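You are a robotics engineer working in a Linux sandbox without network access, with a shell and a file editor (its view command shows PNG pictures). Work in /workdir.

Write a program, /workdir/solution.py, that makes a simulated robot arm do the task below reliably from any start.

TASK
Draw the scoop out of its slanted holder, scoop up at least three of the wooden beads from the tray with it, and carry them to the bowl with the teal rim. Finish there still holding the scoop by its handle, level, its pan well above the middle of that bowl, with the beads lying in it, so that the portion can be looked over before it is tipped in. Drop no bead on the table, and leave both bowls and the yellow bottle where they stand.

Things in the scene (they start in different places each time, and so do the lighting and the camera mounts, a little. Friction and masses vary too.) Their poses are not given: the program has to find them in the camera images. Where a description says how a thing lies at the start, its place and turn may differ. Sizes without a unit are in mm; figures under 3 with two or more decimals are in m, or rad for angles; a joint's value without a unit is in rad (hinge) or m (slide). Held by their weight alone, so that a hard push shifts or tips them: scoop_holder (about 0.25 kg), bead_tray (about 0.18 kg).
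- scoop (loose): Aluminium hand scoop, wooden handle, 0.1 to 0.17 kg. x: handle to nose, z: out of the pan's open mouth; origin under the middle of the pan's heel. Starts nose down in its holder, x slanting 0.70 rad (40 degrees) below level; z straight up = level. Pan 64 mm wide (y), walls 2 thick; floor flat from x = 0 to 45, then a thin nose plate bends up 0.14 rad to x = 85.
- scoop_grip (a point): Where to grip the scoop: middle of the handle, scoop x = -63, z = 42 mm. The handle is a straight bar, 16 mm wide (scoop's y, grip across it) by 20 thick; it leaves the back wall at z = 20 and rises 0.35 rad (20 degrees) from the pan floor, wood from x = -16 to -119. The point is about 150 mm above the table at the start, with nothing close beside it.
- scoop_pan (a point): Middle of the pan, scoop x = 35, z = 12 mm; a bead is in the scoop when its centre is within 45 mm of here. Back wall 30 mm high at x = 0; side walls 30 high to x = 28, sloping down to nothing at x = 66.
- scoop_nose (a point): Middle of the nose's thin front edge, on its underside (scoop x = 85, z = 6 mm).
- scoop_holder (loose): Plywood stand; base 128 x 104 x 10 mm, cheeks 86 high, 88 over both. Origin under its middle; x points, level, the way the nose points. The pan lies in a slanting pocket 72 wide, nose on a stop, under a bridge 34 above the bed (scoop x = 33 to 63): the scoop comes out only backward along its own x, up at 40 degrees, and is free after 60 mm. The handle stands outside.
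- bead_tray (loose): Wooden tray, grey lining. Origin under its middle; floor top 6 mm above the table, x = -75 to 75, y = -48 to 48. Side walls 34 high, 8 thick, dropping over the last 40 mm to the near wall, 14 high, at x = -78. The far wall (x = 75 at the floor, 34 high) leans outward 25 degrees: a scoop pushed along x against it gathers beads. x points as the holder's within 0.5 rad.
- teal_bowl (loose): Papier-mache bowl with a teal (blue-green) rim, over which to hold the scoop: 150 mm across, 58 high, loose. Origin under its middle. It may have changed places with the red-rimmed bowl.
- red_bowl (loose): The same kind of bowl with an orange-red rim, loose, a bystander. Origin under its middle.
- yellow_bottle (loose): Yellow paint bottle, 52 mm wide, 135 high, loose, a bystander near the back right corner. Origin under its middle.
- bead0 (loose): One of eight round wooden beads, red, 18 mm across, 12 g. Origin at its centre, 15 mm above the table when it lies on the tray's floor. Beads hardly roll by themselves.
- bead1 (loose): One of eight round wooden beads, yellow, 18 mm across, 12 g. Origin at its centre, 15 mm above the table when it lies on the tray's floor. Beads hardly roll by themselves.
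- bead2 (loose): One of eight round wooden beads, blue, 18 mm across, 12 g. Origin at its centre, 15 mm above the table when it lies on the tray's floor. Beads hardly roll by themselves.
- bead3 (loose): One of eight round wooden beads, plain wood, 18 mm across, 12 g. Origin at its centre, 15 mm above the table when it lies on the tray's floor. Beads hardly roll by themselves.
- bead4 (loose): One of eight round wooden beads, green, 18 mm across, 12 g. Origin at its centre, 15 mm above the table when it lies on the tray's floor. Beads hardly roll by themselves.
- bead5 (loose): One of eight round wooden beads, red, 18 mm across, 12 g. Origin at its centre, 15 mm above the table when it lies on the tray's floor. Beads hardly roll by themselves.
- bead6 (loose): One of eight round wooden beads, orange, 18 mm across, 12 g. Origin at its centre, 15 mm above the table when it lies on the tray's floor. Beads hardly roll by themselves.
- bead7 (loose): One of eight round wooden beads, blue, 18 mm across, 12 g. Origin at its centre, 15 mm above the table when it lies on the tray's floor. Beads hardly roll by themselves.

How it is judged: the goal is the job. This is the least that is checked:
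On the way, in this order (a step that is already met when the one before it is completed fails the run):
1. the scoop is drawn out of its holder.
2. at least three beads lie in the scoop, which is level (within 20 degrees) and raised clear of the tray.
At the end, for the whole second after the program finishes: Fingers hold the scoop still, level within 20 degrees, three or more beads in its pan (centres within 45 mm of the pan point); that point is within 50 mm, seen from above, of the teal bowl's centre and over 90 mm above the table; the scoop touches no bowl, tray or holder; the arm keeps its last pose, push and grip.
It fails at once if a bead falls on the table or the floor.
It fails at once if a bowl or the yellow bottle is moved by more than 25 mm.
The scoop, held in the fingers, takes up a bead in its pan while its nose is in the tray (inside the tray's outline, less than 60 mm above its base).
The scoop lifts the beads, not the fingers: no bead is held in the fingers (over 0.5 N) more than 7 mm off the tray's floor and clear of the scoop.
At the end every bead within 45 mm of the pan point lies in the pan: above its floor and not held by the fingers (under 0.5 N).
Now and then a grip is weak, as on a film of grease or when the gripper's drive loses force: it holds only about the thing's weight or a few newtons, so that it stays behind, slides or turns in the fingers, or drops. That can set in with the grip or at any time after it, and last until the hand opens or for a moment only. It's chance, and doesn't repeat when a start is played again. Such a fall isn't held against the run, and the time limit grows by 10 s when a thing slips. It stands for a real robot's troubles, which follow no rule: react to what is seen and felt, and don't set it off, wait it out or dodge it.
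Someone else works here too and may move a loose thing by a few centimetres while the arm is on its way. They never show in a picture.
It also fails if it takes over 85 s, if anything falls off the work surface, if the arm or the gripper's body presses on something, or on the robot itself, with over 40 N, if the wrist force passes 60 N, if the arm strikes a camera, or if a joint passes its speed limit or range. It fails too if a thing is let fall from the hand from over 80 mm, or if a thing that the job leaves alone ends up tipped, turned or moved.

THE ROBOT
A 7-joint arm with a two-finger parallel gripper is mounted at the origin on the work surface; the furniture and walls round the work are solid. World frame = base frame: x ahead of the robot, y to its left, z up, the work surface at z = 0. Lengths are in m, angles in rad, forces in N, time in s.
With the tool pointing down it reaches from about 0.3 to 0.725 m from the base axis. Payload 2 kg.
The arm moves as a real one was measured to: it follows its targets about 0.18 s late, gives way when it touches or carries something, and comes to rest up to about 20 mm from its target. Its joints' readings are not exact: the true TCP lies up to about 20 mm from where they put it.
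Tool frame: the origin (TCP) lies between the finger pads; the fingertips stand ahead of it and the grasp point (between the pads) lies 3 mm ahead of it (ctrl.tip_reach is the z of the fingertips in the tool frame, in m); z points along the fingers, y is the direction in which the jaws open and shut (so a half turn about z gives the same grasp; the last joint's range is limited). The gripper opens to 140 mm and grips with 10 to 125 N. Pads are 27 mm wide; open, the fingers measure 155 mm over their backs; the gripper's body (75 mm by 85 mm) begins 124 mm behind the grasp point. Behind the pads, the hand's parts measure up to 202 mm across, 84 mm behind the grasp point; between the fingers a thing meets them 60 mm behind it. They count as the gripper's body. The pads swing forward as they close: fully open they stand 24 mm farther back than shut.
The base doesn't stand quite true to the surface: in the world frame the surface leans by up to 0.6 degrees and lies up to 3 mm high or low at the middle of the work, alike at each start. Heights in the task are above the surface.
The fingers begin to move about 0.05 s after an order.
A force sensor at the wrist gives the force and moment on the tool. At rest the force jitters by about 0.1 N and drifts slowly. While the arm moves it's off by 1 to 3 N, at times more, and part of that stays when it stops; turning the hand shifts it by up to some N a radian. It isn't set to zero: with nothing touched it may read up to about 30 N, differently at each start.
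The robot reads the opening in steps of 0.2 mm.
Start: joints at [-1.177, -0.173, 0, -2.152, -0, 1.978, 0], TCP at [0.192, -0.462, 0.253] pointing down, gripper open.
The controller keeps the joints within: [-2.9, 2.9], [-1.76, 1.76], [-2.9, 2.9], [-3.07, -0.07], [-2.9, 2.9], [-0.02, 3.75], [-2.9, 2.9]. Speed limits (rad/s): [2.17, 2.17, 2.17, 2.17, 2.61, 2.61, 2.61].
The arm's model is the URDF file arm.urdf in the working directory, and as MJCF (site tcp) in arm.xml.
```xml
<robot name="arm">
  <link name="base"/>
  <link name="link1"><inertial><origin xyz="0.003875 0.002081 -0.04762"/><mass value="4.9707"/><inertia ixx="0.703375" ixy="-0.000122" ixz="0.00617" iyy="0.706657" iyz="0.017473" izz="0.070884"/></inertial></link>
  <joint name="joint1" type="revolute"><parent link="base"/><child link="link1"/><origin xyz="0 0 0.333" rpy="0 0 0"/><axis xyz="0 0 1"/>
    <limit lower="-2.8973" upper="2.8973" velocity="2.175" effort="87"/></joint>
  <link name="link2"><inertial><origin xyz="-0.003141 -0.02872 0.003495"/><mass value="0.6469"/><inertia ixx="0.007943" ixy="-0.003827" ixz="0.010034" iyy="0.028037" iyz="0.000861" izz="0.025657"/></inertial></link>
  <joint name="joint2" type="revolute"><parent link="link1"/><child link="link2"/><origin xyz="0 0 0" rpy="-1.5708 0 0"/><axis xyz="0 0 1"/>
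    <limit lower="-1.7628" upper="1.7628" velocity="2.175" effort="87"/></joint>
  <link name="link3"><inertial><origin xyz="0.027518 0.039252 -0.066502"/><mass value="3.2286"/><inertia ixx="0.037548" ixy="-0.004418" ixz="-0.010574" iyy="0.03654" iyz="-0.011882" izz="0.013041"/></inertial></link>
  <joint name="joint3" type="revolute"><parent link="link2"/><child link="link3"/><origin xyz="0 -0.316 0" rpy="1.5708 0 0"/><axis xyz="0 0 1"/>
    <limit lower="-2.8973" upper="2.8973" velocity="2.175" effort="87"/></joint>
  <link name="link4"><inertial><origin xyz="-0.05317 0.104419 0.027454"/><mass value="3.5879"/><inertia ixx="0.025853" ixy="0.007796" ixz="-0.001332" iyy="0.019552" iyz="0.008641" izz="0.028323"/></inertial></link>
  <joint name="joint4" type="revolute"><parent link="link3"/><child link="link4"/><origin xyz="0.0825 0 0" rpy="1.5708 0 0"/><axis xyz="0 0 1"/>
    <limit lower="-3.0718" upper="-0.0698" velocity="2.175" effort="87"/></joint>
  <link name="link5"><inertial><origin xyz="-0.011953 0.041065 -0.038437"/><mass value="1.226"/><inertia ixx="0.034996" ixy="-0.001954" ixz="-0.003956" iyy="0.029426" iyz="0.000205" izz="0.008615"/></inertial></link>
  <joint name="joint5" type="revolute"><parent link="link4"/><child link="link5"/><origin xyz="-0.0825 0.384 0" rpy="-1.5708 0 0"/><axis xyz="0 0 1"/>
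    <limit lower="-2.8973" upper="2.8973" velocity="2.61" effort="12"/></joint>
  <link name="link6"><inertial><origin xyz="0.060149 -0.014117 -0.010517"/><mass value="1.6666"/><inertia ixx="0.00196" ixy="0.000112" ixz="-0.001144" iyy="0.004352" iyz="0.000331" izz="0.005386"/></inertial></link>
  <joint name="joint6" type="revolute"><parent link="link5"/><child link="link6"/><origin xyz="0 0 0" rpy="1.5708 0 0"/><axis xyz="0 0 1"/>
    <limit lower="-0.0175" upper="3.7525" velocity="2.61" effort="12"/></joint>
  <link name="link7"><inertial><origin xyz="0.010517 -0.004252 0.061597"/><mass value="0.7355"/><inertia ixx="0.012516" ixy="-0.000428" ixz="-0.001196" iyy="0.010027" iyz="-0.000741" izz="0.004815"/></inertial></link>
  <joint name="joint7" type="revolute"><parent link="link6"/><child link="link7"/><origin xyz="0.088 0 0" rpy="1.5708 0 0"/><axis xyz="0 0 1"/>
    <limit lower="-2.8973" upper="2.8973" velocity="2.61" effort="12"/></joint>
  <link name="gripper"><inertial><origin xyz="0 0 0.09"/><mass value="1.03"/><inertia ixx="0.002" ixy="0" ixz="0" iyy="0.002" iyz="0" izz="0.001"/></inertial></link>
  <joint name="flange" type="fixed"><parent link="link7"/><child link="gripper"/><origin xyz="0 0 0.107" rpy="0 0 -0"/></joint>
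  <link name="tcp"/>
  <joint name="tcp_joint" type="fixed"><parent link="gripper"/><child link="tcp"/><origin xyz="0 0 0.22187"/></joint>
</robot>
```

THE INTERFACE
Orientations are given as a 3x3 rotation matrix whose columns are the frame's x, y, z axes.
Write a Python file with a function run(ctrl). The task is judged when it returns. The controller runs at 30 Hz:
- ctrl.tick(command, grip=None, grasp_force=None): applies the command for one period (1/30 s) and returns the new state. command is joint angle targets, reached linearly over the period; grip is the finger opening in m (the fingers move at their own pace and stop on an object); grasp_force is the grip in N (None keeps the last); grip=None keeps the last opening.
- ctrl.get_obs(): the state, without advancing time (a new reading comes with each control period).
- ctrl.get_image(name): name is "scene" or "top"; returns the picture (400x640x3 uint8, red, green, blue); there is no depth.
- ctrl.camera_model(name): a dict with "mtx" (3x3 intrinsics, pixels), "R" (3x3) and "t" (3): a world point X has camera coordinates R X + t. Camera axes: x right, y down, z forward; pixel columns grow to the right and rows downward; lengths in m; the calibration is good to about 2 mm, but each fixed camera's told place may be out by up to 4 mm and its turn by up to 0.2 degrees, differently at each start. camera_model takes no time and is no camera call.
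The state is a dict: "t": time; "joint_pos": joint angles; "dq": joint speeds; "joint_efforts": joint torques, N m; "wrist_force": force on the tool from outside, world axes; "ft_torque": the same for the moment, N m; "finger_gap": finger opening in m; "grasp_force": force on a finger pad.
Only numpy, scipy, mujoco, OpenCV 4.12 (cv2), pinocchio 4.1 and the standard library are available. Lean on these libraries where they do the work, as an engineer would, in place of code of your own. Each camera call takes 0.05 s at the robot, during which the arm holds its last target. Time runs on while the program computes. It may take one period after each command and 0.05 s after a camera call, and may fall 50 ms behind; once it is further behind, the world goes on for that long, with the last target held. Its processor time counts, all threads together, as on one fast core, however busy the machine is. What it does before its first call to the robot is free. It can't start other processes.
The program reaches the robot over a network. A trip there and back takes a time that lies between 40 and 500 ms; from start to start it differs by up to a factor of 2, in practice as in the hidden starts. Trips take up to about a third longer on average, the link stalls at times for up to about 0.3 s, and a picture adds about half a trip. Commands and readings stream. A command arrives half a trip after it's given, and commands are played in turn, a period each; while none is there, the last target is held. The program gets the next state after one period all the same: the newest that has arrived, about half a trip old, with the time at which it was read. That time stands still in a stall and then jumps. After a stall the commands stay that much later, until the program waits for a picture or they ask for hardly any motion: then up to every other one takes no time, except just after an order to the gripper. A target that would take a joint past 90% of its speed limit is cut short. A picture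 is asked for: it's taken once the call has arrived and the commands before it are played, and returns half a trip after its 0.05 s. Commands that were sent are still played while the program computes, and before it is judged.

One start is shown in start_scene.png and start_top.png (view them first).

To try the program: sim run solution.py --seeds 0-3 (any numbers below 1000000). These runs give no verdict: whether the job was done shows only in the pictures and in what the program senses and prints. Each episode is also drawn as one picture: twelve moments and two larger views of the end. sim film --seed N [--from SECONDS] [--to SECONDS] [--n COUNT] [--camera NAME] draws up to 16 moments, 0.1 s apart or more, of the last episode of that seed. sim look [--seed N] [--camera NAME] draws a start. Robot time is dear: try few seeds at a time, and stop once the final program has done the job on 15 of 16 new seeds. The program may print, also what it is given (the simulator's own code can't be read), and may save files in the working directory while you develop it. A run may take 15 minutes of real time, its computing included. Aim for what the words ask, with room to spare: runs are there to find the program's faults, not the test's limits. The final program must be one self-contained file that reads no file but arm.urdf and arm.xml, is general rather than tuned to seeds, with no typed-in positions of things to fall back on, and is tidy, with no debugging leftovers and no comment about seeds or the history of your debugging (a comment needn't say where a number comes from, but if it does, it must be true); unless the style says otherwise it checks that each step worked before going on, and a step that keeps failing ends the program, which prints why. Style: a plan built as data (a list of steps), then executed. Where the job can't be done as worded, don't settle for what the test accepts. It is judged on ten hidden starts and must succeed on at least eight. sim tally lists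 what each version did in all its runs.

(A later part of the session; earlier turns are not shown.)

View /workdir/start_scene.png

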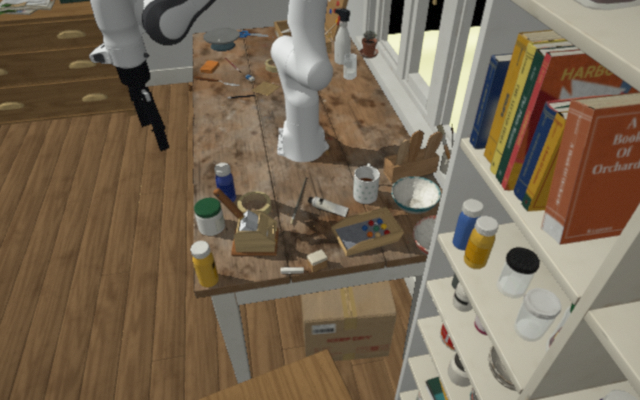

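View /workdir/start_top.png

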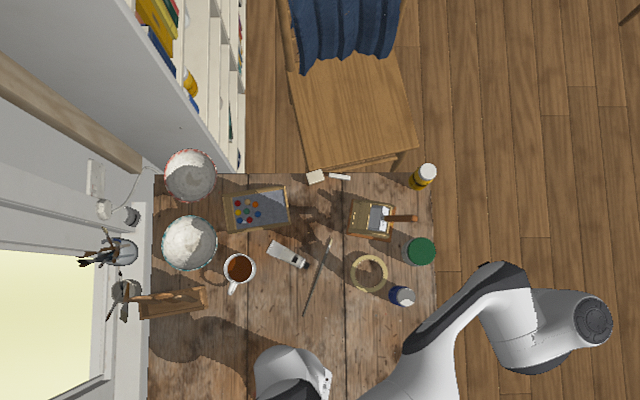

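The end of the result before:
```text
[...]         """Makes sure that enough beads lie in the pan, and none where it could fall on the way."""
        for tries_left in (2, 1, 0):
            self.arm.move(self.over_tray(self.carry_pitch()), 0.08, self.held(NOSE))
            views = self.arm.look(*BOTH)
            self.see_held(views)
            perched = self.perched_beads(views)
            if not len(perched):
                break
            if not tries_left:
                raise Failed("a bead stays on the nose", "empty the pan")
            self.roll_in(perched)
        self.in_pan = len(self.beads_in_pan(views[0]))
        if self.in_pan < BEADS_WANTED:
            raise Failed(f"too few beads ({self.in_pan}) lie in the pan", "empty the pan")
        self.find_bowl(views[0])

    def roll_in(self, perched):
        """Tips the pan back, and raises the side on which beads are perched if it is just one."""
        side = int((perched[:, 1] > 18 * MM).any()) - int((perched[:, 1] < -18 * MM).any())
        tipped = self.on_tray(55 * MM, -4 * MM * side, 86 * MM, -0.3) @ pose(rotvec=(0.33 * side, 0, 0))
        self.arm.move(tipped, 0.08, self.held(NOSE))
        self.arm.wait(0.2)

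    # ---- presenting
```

```bash
cd /workdir && cat > dev/ends.py <<'E'
import sys,glob,cv2,numpy as np,os
rows=[]
for s in sys.argv[1:]:
    f=max(glob.glob(f'pics/film_*_{s}.png'),key=os.path.getmtime); im=cv2.imread(f)
    a=cv2.resize(im[800:1050,90:470],None,fx=2,fy=2,interpolation=cv2.INTER_CUBIC); b=cv2.resize(im[790:1040,730:1110],None,fx=2,fy=2,interpolation=cv2.INTER_CUBIC)
    r=np.hstack([a,b]); cv2.putText(r,s,(5,25),0,.9,(0,0,255),2); rows.append(r)
cv2.imwrite('/tmp/e.png',np.vstack(rows))
E
md5sum solution.py; sim run solution.py --seeds 100-103; python dev/ends.py 100 101 102 103
```

View /tmp/e.png

```text
85505c10bf81ef2bb4bb64dce3338feb  solution.py
seed 100: ran (34.38 s, 2.01 s of it while the program computed)
  peaks (forces smoothed over 0.04 s; joint_speed as a share of its limit): {'wrist_N': 5.58, 'joint_speed': 0.31}
  printed:
    The scoop holds 6 beads over the teal bowl.
seed 101: ran (33.67 s, 1.93 s of it while the program computed)
  peaks (forces smoothed over 0.04 s; joint_speed as a share of its limit): {'wrist_N': 4.54, 'joint_speed': 0.36}
  printed:
    The scoop holds 6 beads over the teal bowl.
seed 102: ran (37.22 s, 1.91 s of it while the program computed)
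  peaks (forces smoothed over 0.04 s; joint_speed as a share of its limit): {'wrist_N': 4.53, 'joint_speed': 0.34}
  printed:
    The scoop holds 6 beads over the teal bowl.
seed 103: ran (33.62 s, 1.75 s of it while the program computed)
  peaks (forces smoothed over 0.04 s; joint_speed as a share of its limit): {'wrist_N': 4.6, 'joint_speed': 0.39}
  printed:
    The scoop holds 5 beads over the teal bowl.
seed 100 drawn, picture: /workdir/pics/film_62_100.png
seed 101 drawn, picture: /workdir/pics/film_62_101.png
seed 102 drawn, picture: /workdir/pics/film_62_102.png
seed 103 drawn, picture: /workdir/pics/film_62_103.png
4 run
```

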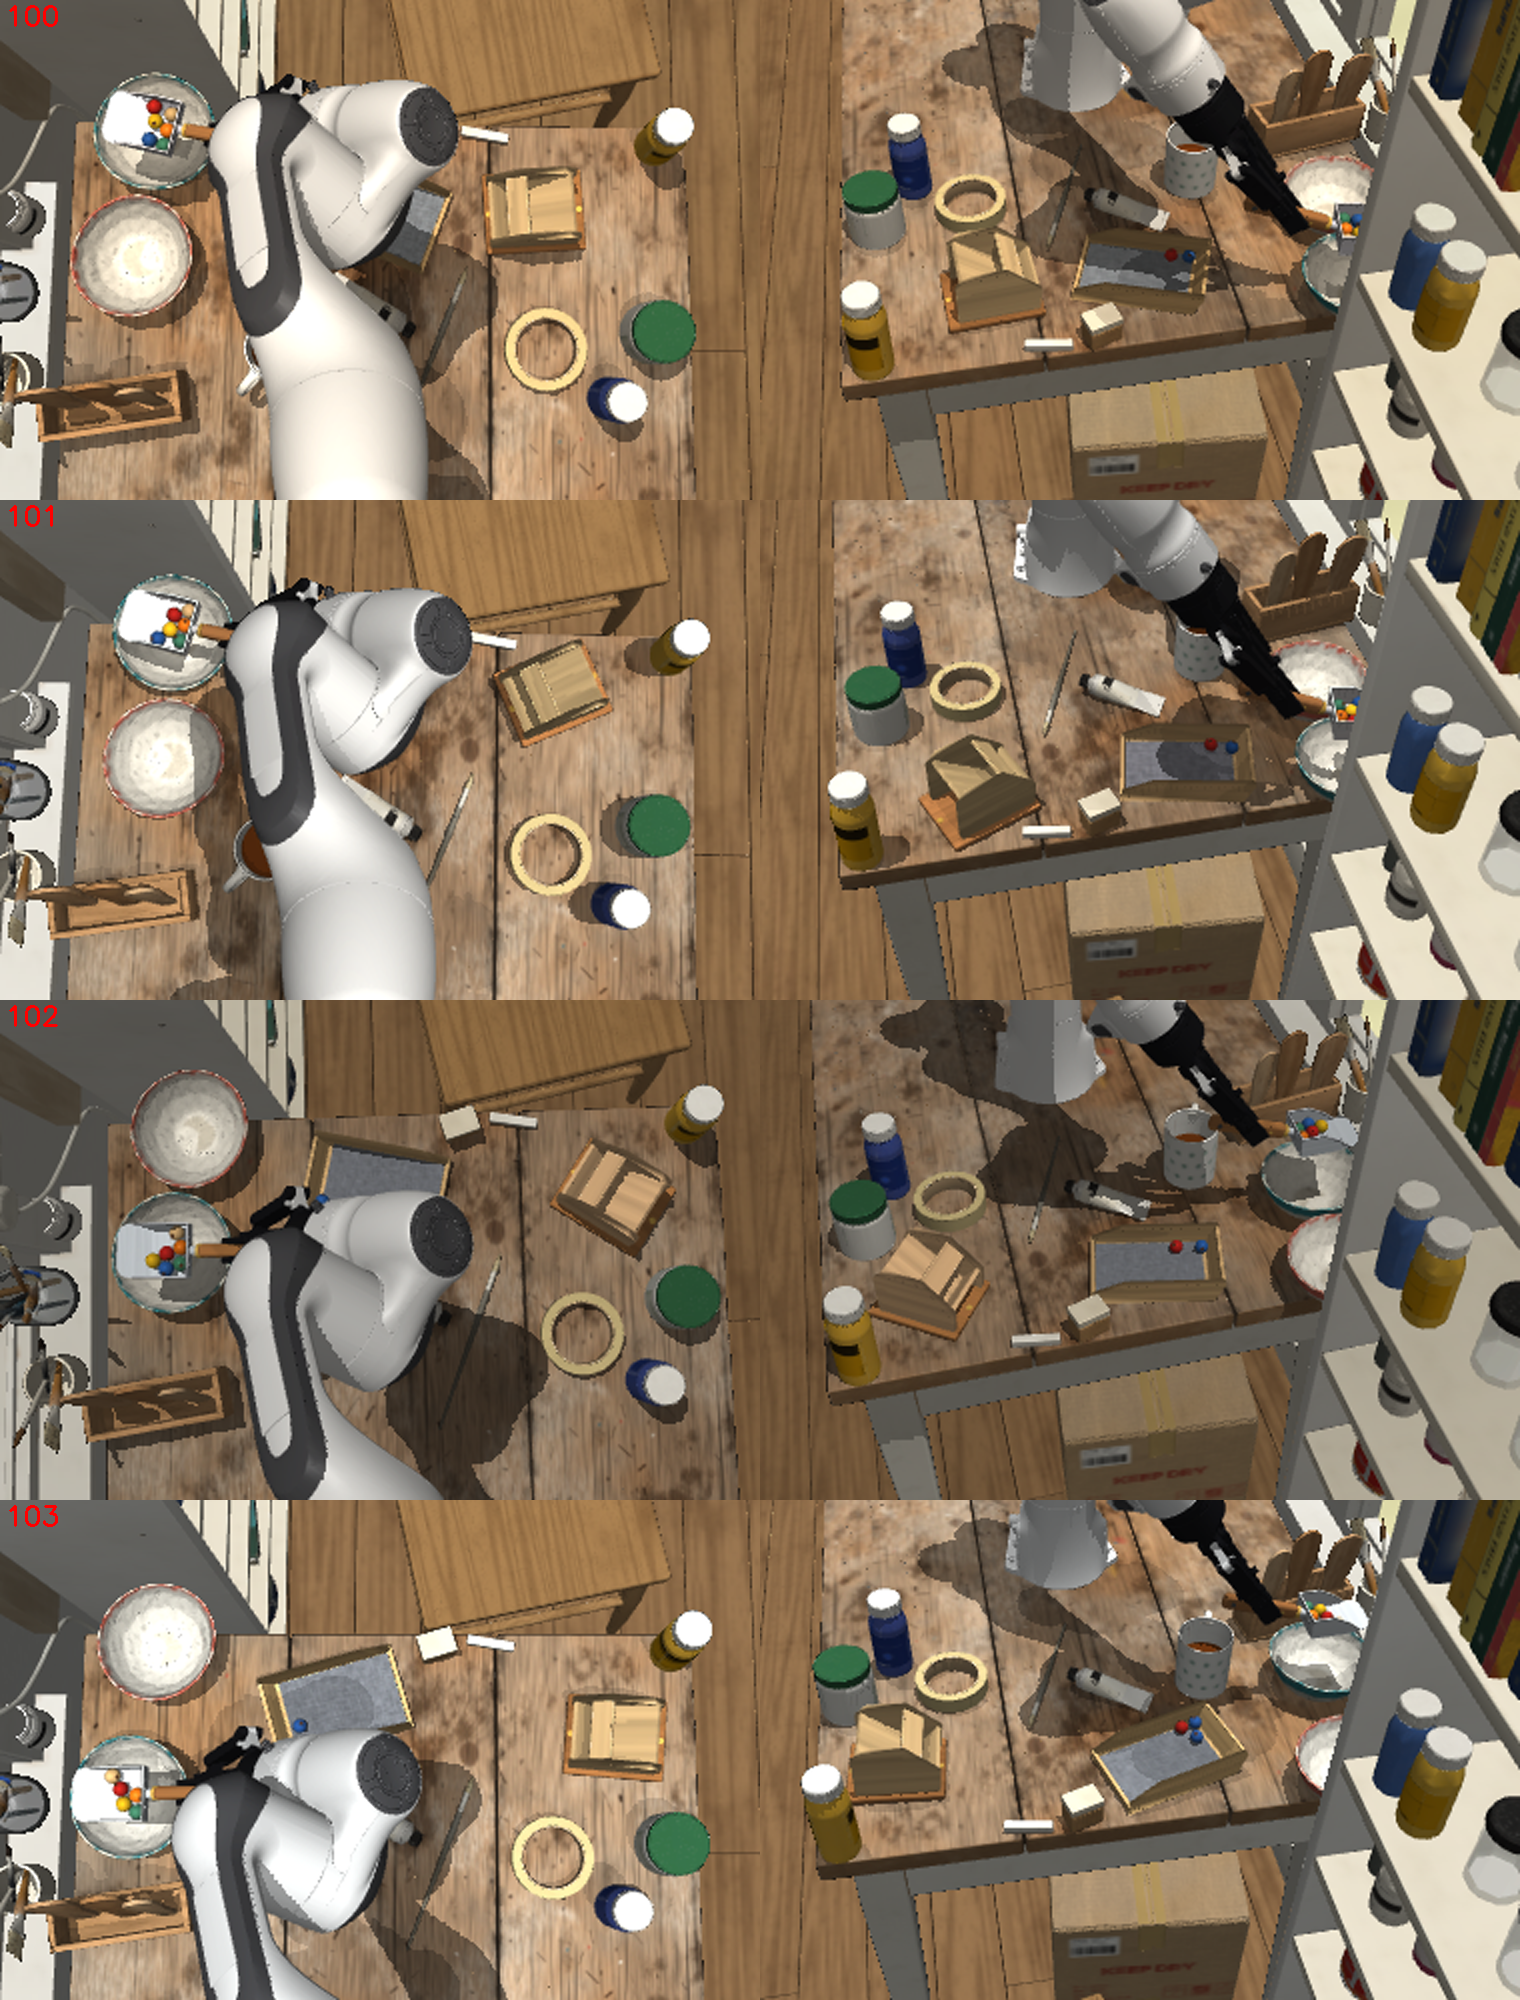

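```bash
cd /workdir && sim run solution.py --seeds 104-107; python dev/ends.py 104 105 106 107
```

View /tmp/e.png

```text
seed 104: ran (35.44 s, 1.88 s of it while the program computed)
  peaks (forces smoothed over 0.04 s; joint_speed as a share of its limit): {'wrist_N': 4.31, 'joint_speed': 0.33}
  printed:
    The scoop holds 5 beads over the teal bowl.
seed 105: ran (41.03 s, 2.92 s of it while the program computed)
  peaks (forces smoothed over 0.04 s; joint_speed as a share of its limit): {'wrist_N': 5.27, 'joint_speed': 0.33}
  printed:
    At 9.9 s the step 'draw' failed: the grip gave way.
    The scoop holds 6 beads over the teal bowl.
seed 106: ran (35.5 s, 1.82 s of it while the program computed)
  peaks (forces smoothed over 0.04 s; joint_speed as a share of its limit): {'wrist_N': 5.19, 'joint_speed': 0.35}
  printed:
    The scoop holds 5 beads over the teal bowl.
seed 107: ran (34.88 s, 1.89 s of it while the program computed)
  peaks (forces smoothed over 0.04 s; joint_speed as a share of its limit): {'wrist_N': 4.5, 'joint_speed': 0.35}
  printed:
    The scoop holds 5 beads over the teal bowl.
seed 104 drawn, picture: /workdir/pics/film_66_104.png
seed 105 drawn, picture: /workdir/pics/film_66_105.png
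seed 106 drawn, picture: /workdir/pics/film_66_106.png
seed 107 drawn, picture: /workdir/pics/film_66_107.png
4 run
```

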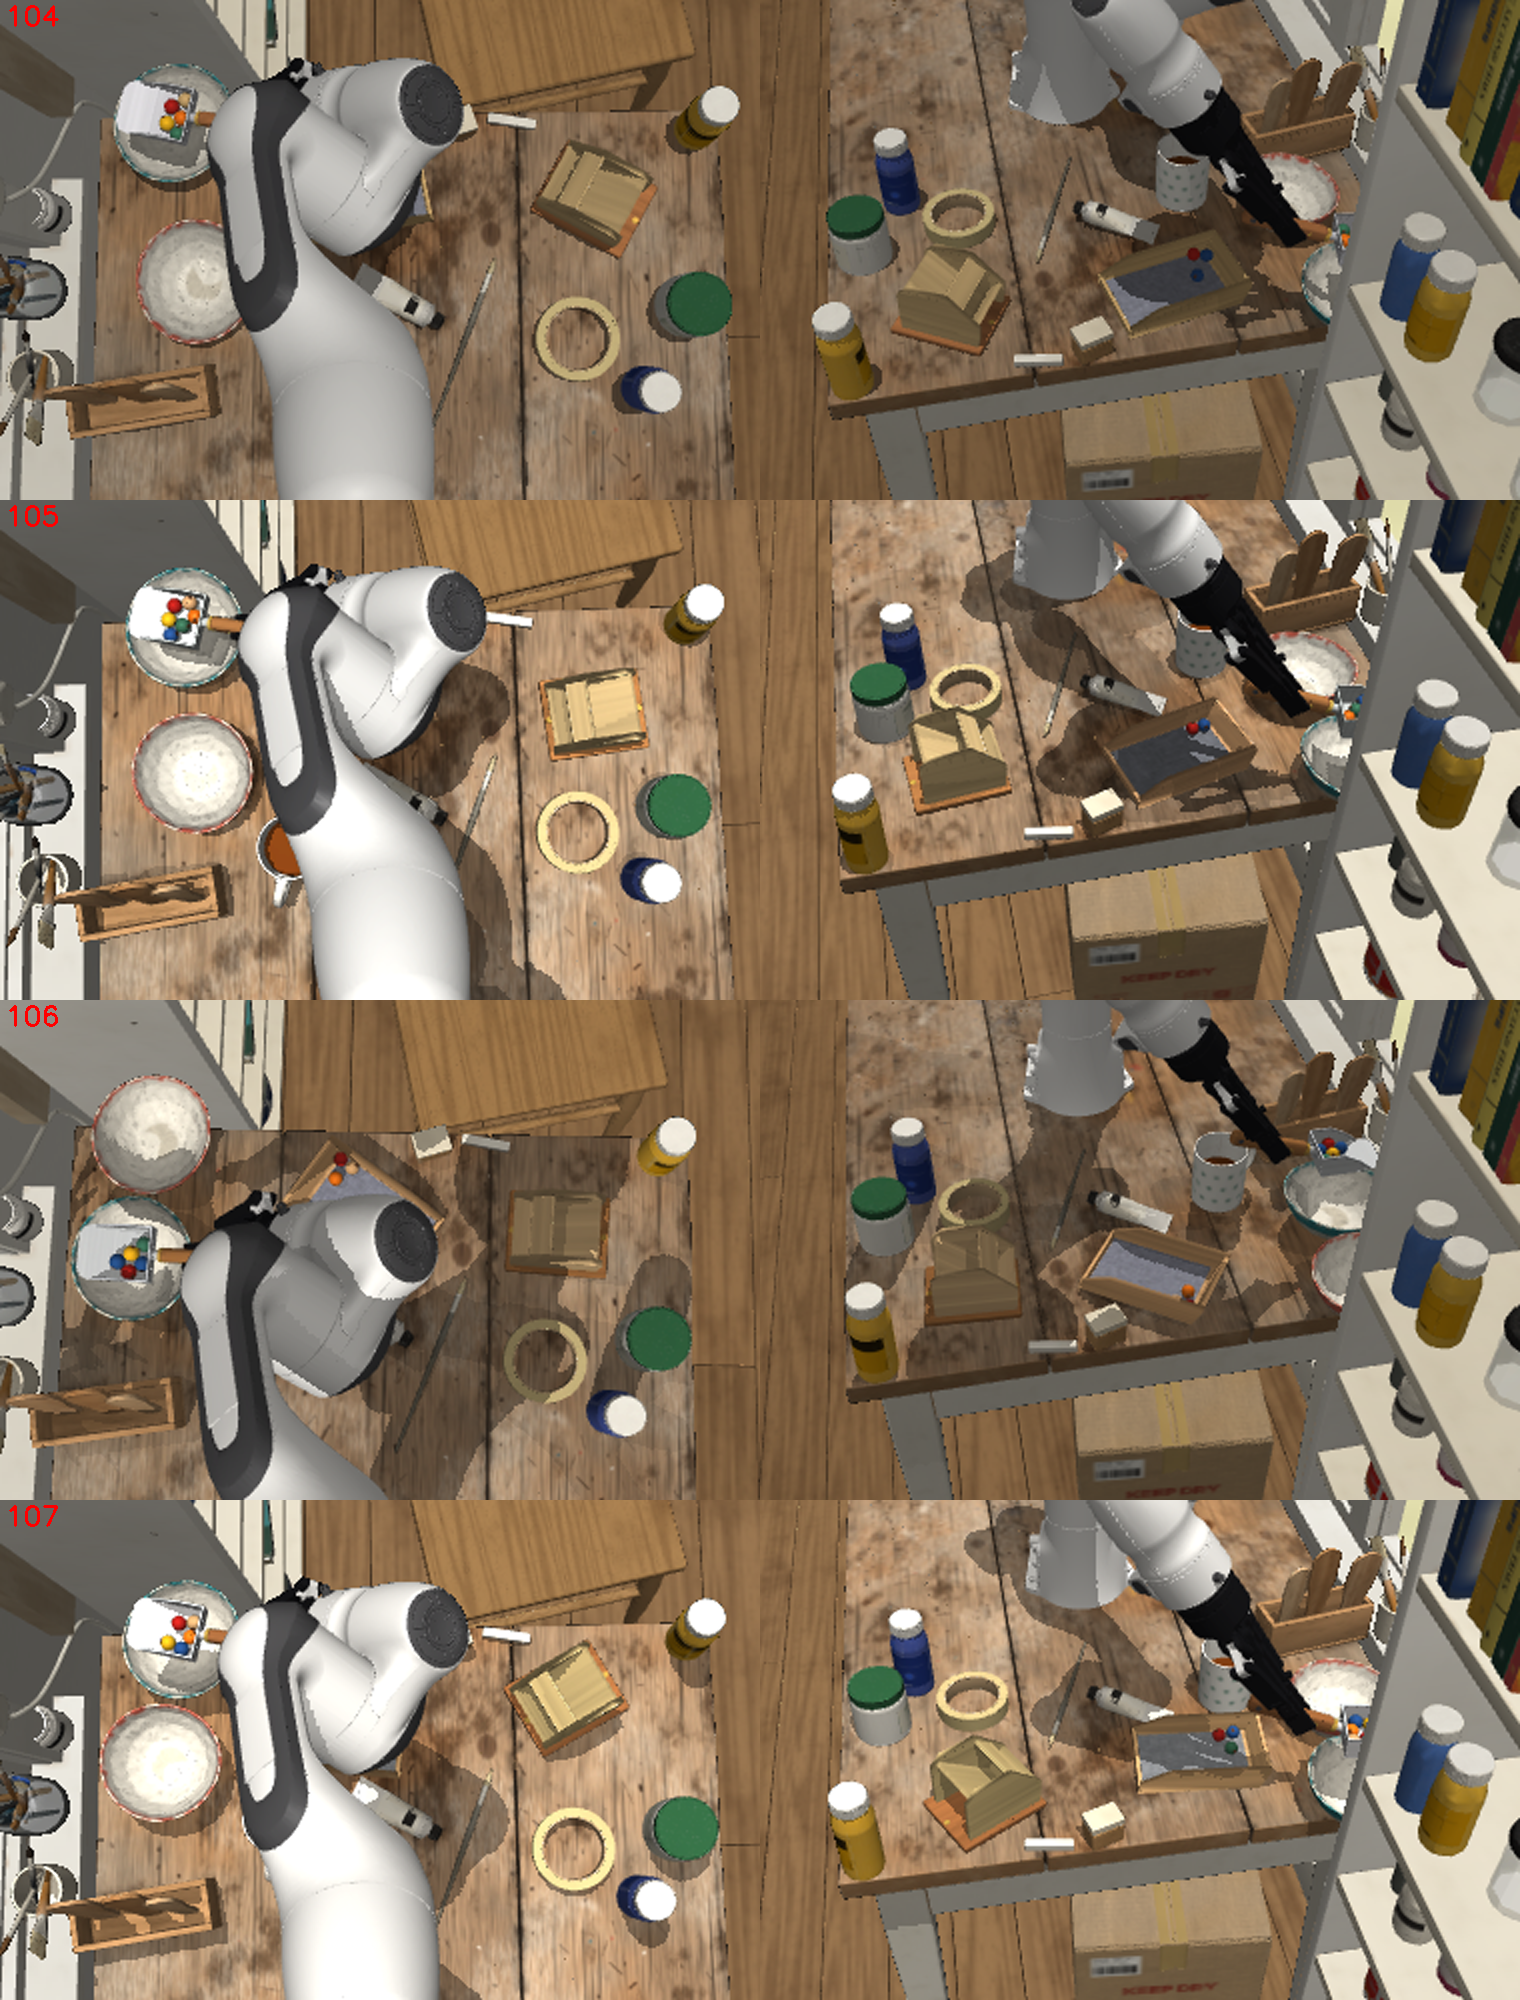

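```bash
cd /workdir && sim run solution.py --seeds 108-111; python dev/ends.py 108 109 110 111
```

View /tmp/e.png

```text
seed 108: ran (32.94 s, 1.91 s of it while the program computed)
  peaks (forces smoothed over 0.04 s; joint_speed as a share of its limit): {'wrist_N': 3.97, 'joint_speed': 0.3}
  printed:
    The scoop holds 6 beads over the teal bowl.
seed 109: ran (48.78 s, 2.66 s of it while the program computed)
  peaks (forces smoothed over 0.04 s; joint_speed as a share of its limit): {'wrist_N': 4.23, 'joint_speed': 0.32}
  printed:
    At 13.2 s the step 'draw' failed: the grip gave way.
    At 20.9 s the step 'grip' failed: the fingers have not closed firmly on the handle.
    The scoop holds 6 beads over the teal bowl.
seed 110: ran (62.41 s, 2.42 s of it while the program computed)
  peaks (forces smoothed over 0.04 s; joint_speed as a share of its limit): {'wrist_N': 4.42, 'joint_speed': 0.36}
  printed:
    At 37.2 s the step 'count' failed: a bead stays on the nose.
    The scoop holds 6 beads over the teal bowl.
seed 111: ran (34.35 s, 1.93 s of it while the program computed)
  peaks (forces smoothed over 0.04 s; joint_speed as a share of its limit): {'wrist_N': 4.63, 'joint_speed': 0.34}
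  printed:
    The scoop holds 6 beads over the teal bowl.
seed 108 drawn, picture: /workdir/pics/film_70_108.png
seed 109 drawn, picture: /workdir/pics/film_70_109.png
seed 110 drawn, picture: /workdir/pics/film_70_110.png
seed 111 drawn, picture: /workdir/pics/film_70_111.png
4 run
```

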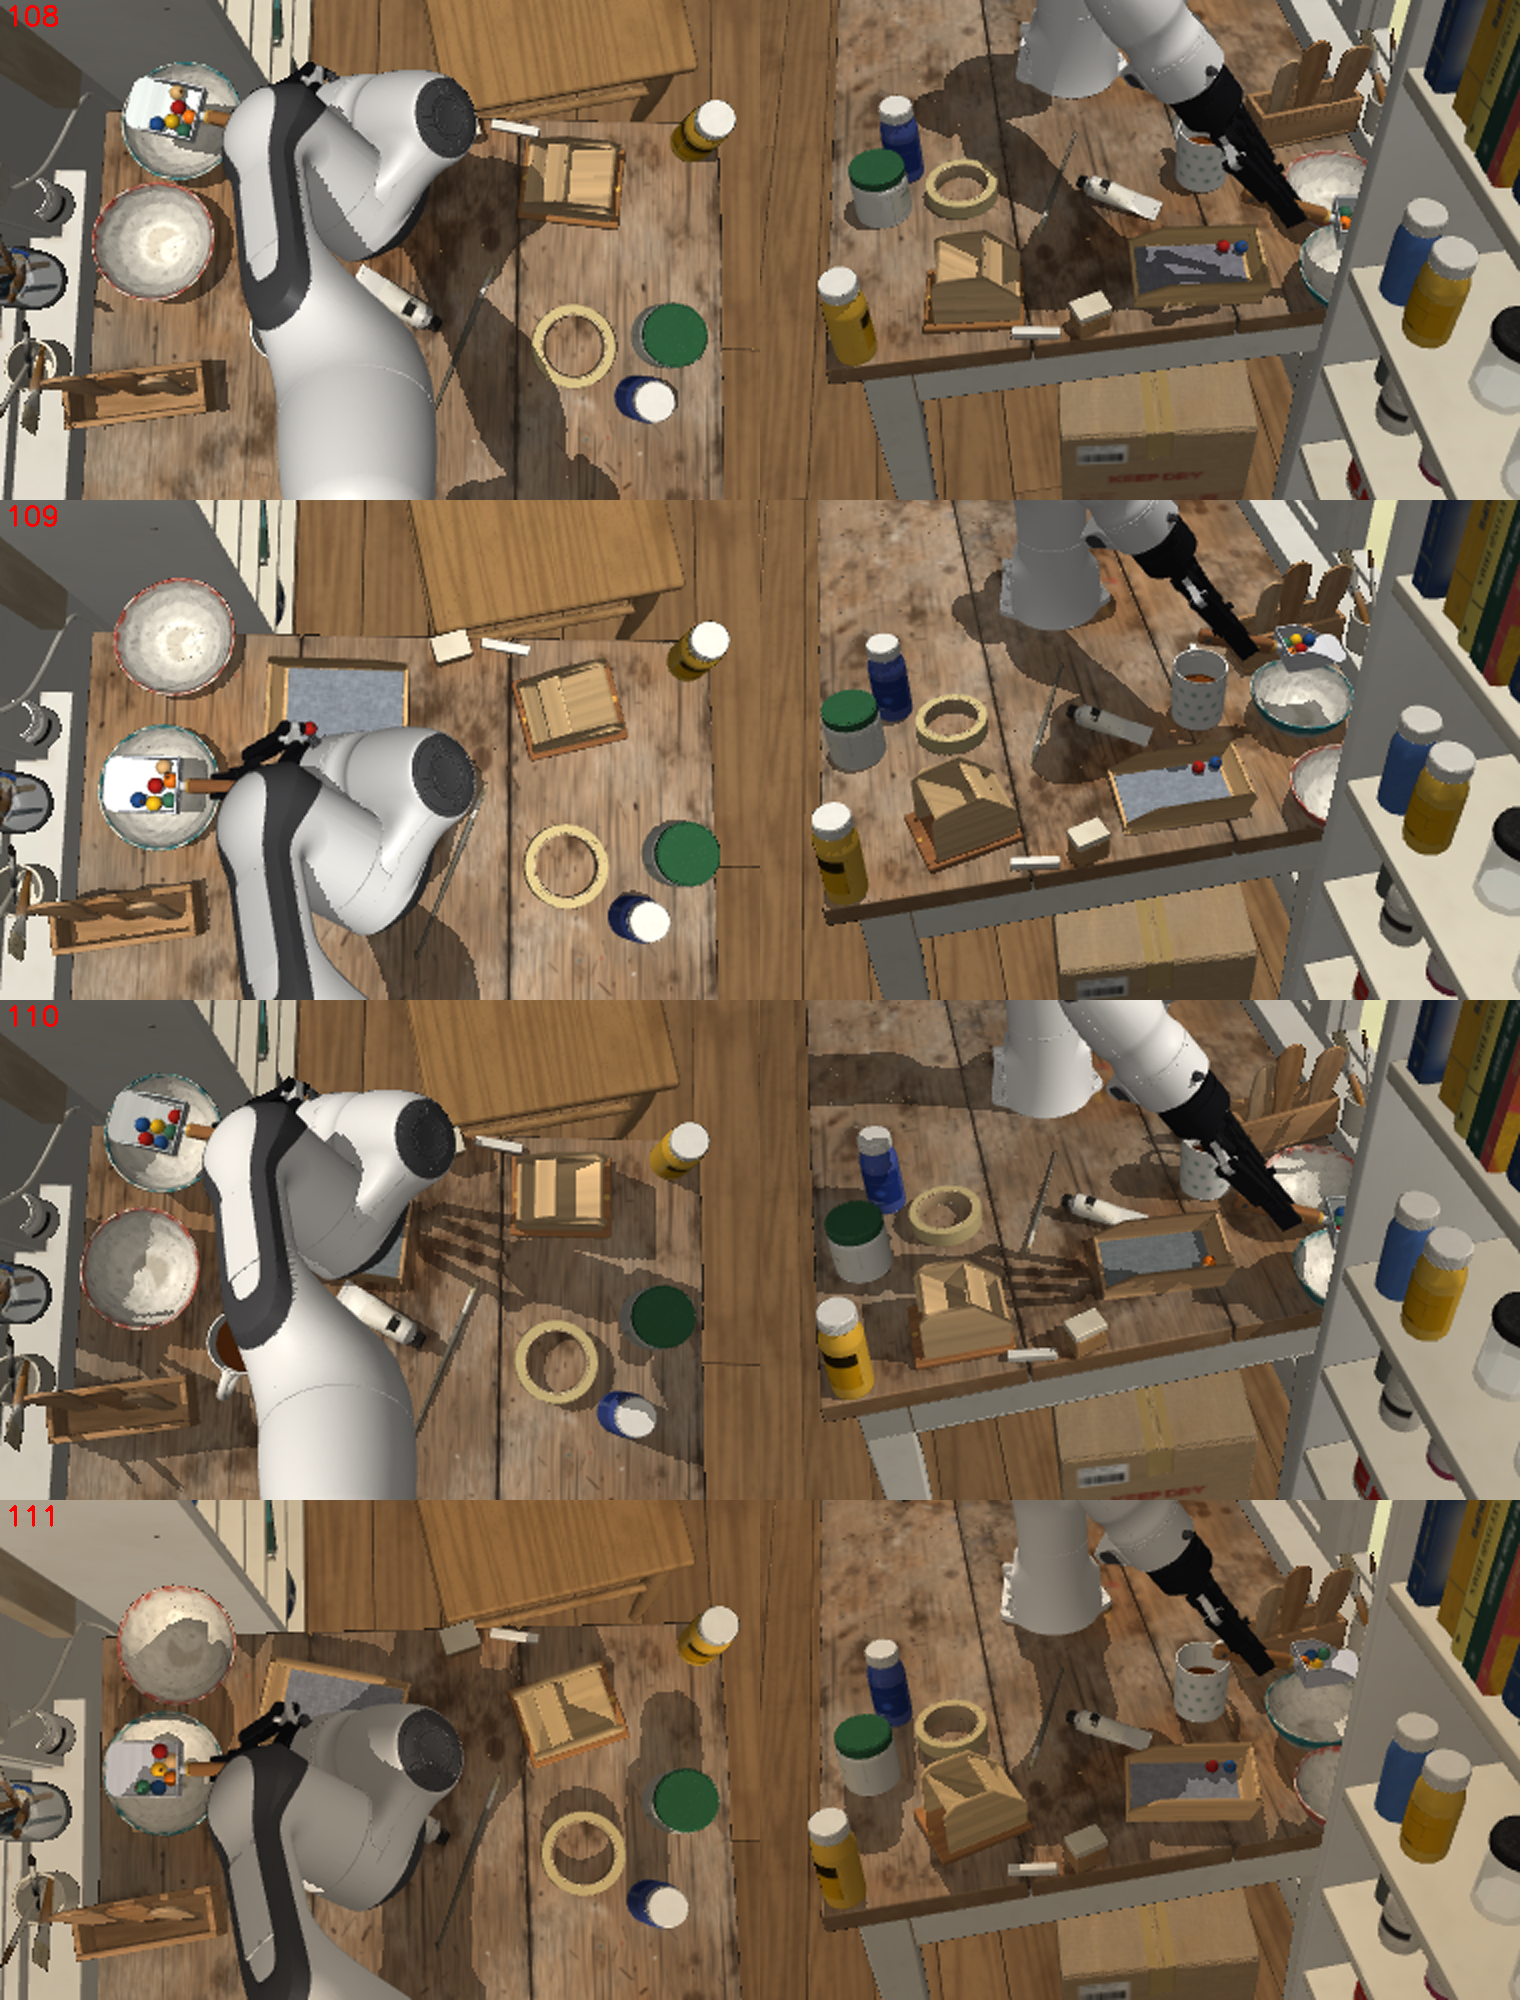

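```bash
cd /workdir && sim film --seed 110 --from 27 --to 59 --n 16 --camera top; cat dev/zoom.py; ls -t pics | head -2
```

```text
picture: /workdir/pics/part_3_110.png
import cv2,glob,os,sys,numpy as np
f=max(glob.glob('/workdir/pics/part*'),key=os.path.getmtime); im=cv2.imread(f)
x0,y0,w,h=map(int,sys.argv[1:5]); out=[]
for r in range(im.shape[0]//225):
    row=[]
    for c in range(4):
        t=im[r*225:(r+1)*225,c*300:(c+1)*300]; z=cv2.resize(t[y0:y0+h,x0:x0+w],None,fx=480/w,fy=480/w,interpolation=cv2.INTER_CUBIC); z[:14,:90]=t[:14,:90]; row.append(z)
    out.append(np.hstack(row))
cv2.imwrite('/tmp/z.png',np.vstack(out))
part_3_110.png
film_70_111.png
```

```bash
cd /workdir && python dev/zoom.py 60 70 90 70
```

View /tmp/z.png

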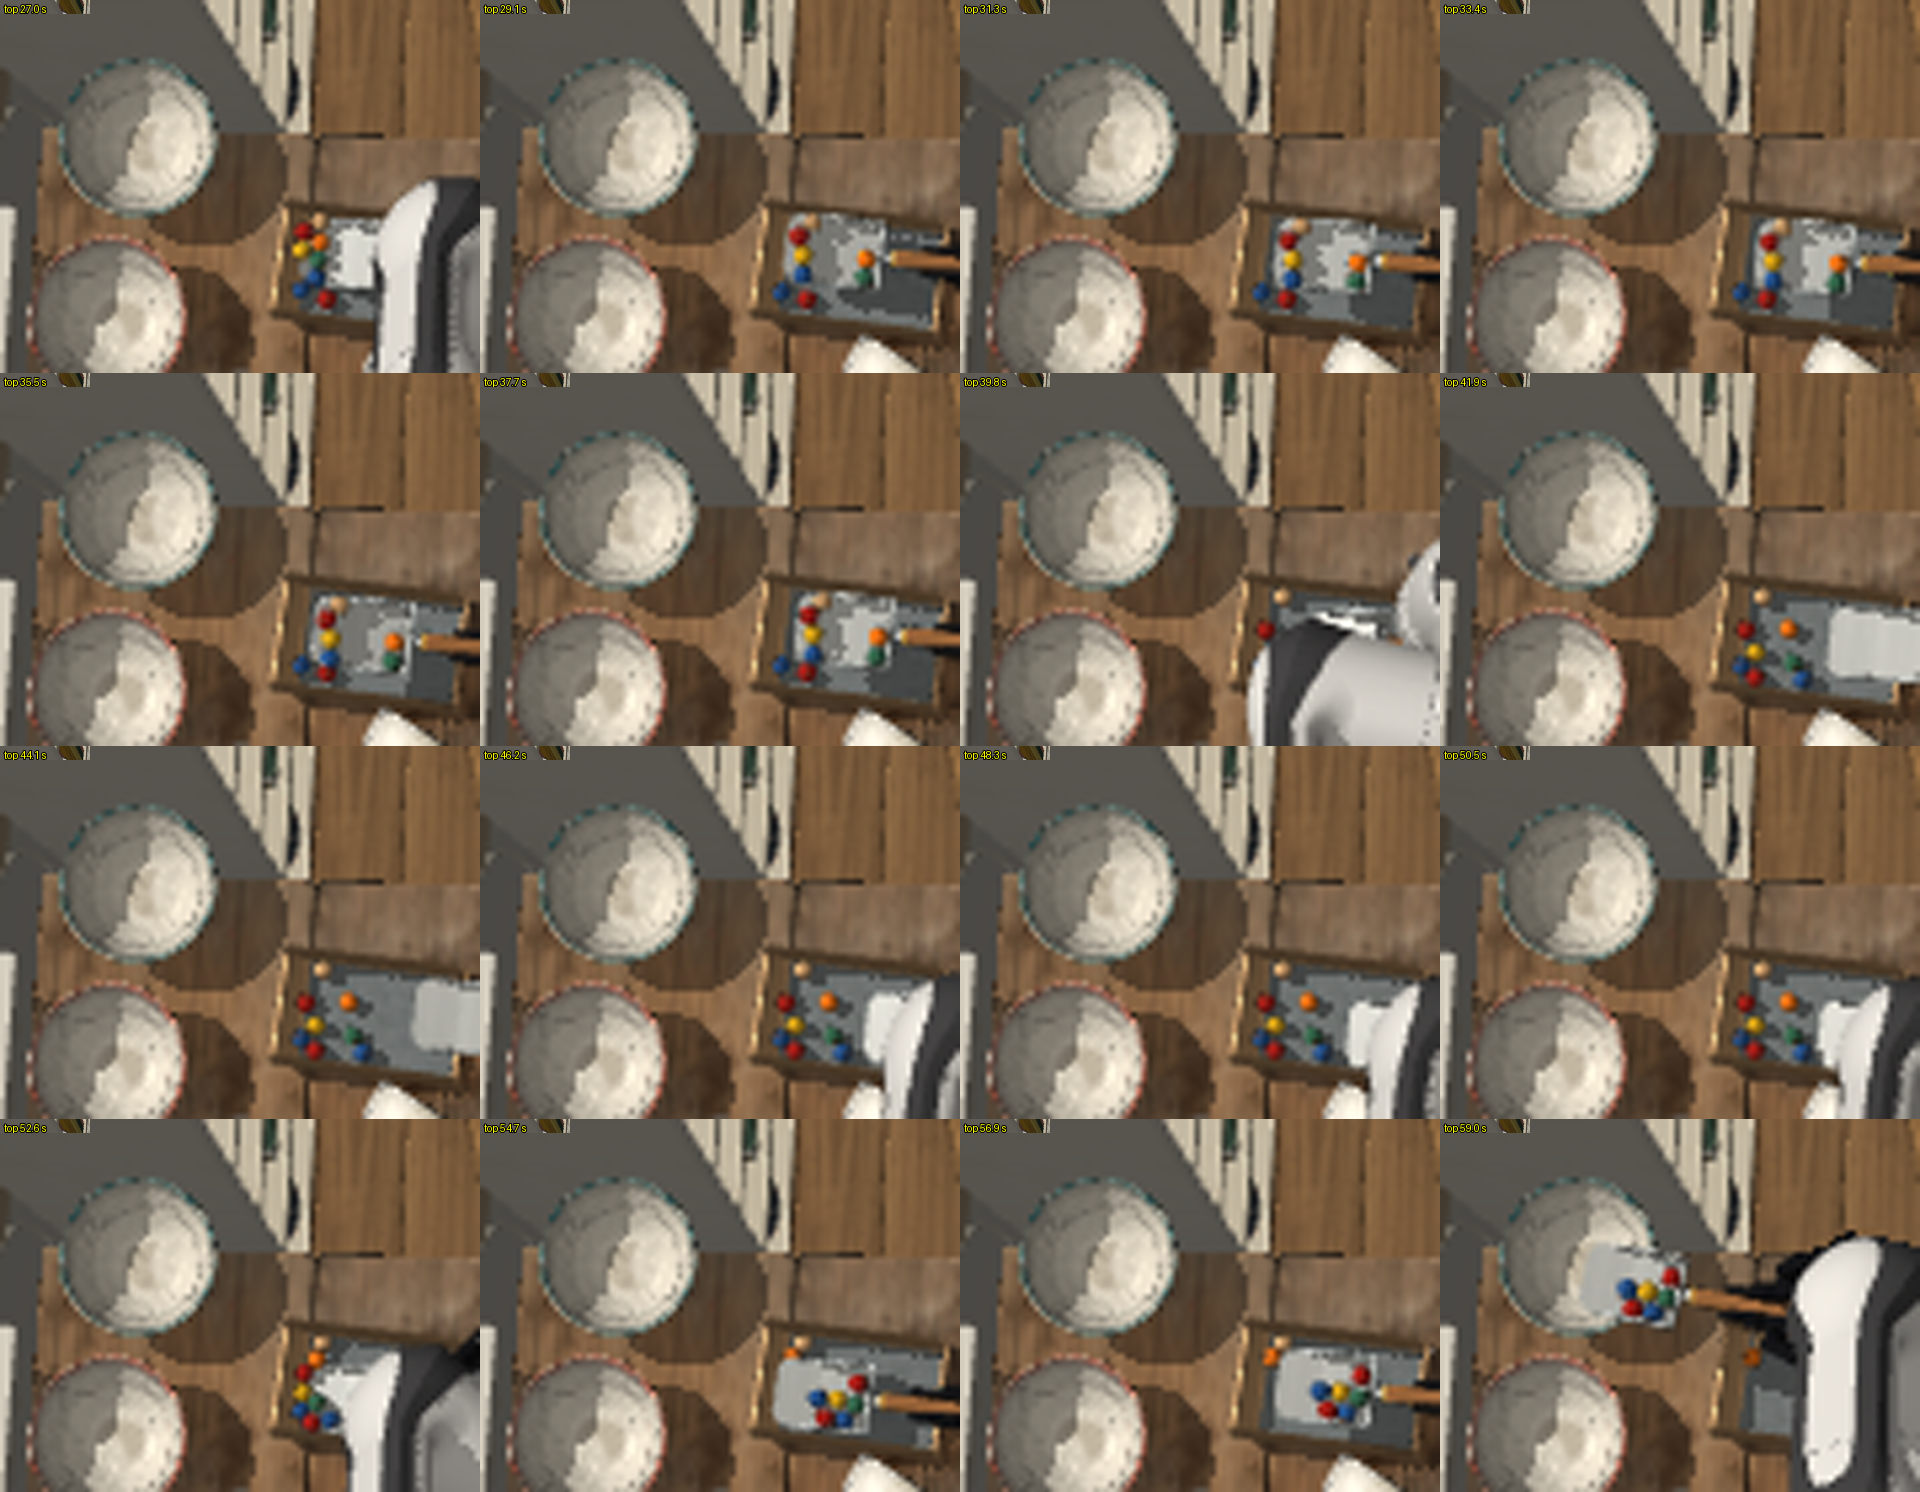

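```bash
cd /workdir && sim run solution.py --seeds 112-115; python dev/ends.py 112 113 114 115; sim tally | tail -3; md5sum solution.py
```

View /tmp/e.png

```text
seed 112: ran (33.12 s, 1.83 s of it while the program computed)
  peaks (forces smoothed over 0.04 s; joint_speed as a share of its limit): {'wrist_N': 3.55, 'joint_speed': 0.33}
  printed:
    The scoop holds 5 beads over the teal bowl.
seed 113: ran (32.58 s, 1.83 s of it while the program computed)
  peaks (forces smoothed over 0.04 s; joint_speed as a share of its limit): {'wrist_N': 4.1, 'joint_speed': 0.36}
  printed:
    The scoop holds 5 beads over the teal bowl.
seed 114: ran (34.33 s, 1.86 s of it while the program computed)
  peaks (forces smoothed over 0.04 s; joint_speed as a share of its limit): {'wrist_N': 4.42, 'joint_speed': 0.38}
  printed:
    The scoop holds 5 beads over the teal bowl.
seed 115: ran (34.57 s, 1.9 s of it while the program computed)
  peaks (forces smoothed over 0.04 s; joint_speed as a share of its limit): {'wrist_N': 4.71, 'joint_speed': 0.34}
  printed:
    The scoop holds 6 beads over the teal bowl.
seed 112 drawn, picture: /workdir/pics/film_74_112.png
seed 113 drawn, picture: /workdir/pics/film_74_113.png
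seed 114 drawn, picture: /workdir/pics/film_74_114.png
seed 115 drawn, picture: /workdir/pics/film_74_115.png
4 run
version 11, dev/traced.py: 2 runs, on seeds 3,13; peak wrist force 4 N, highest fall 1 mm, largest shift of a thing to be left alone 0 mm
version 12, dev/traced.py: 2 runs, on seeds 17,21; peak wrist force 9 N, highest fall 50 mm, largest shift of a thing to be left alone 0 mm
version 13, solution.py as it stands: 16 runs, on seeds 100-115; peak wrist force 6 N, highest fall 14 mm, largest shift of a thing to be left alone 0 mm
85505c10bf81ef2bb4bb64dce3338feb  solution.py
```

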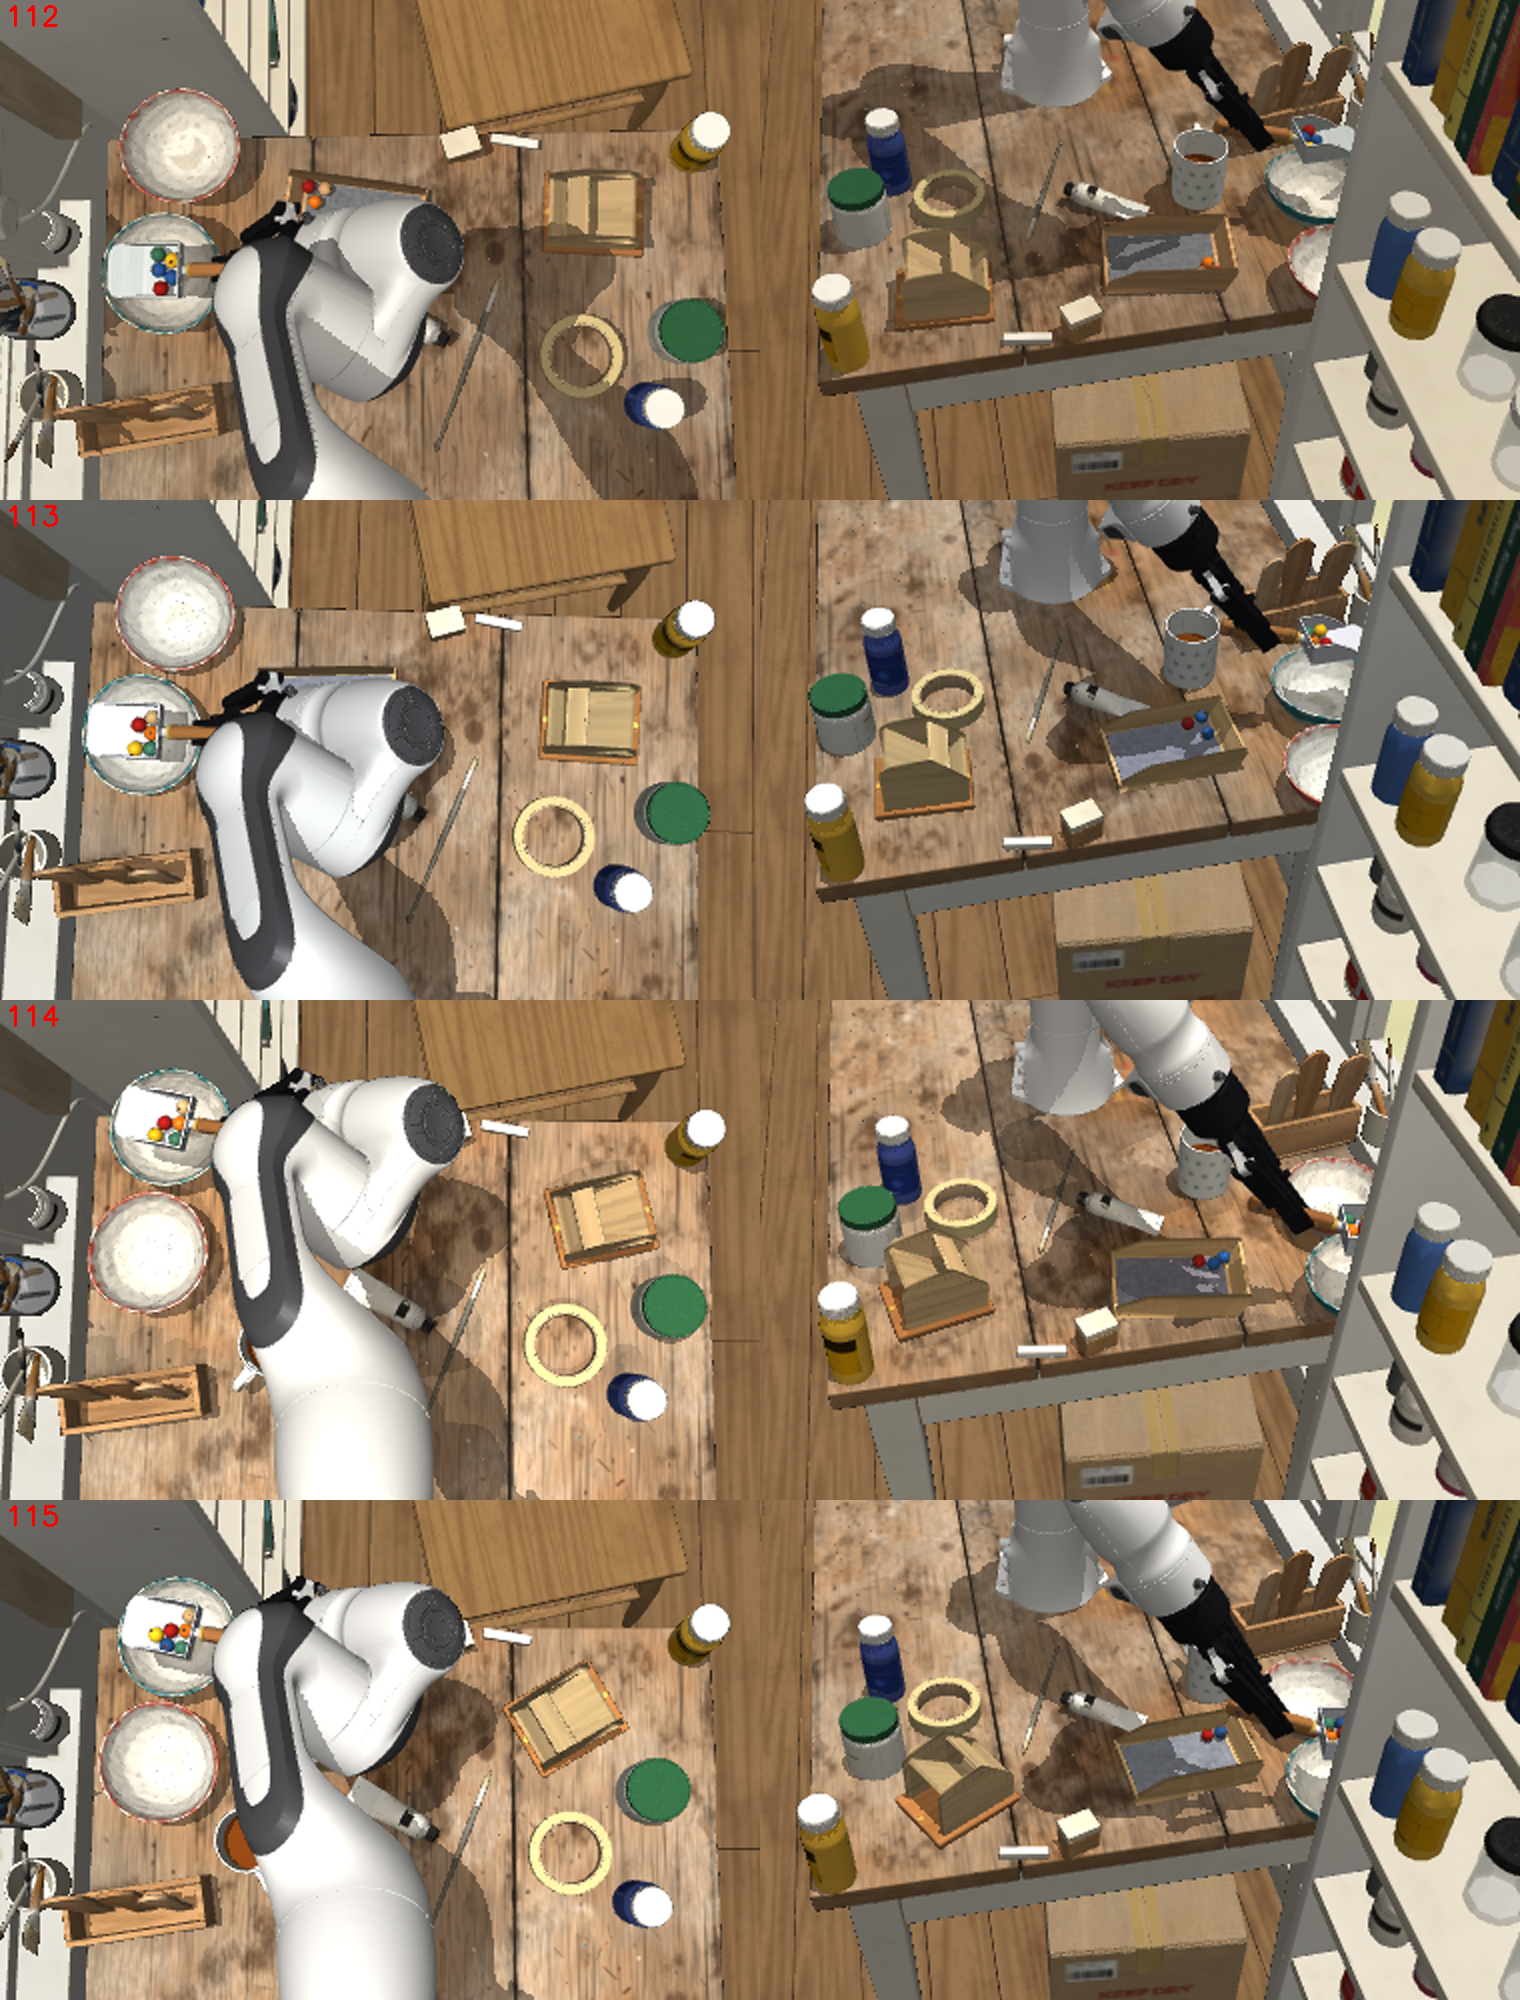

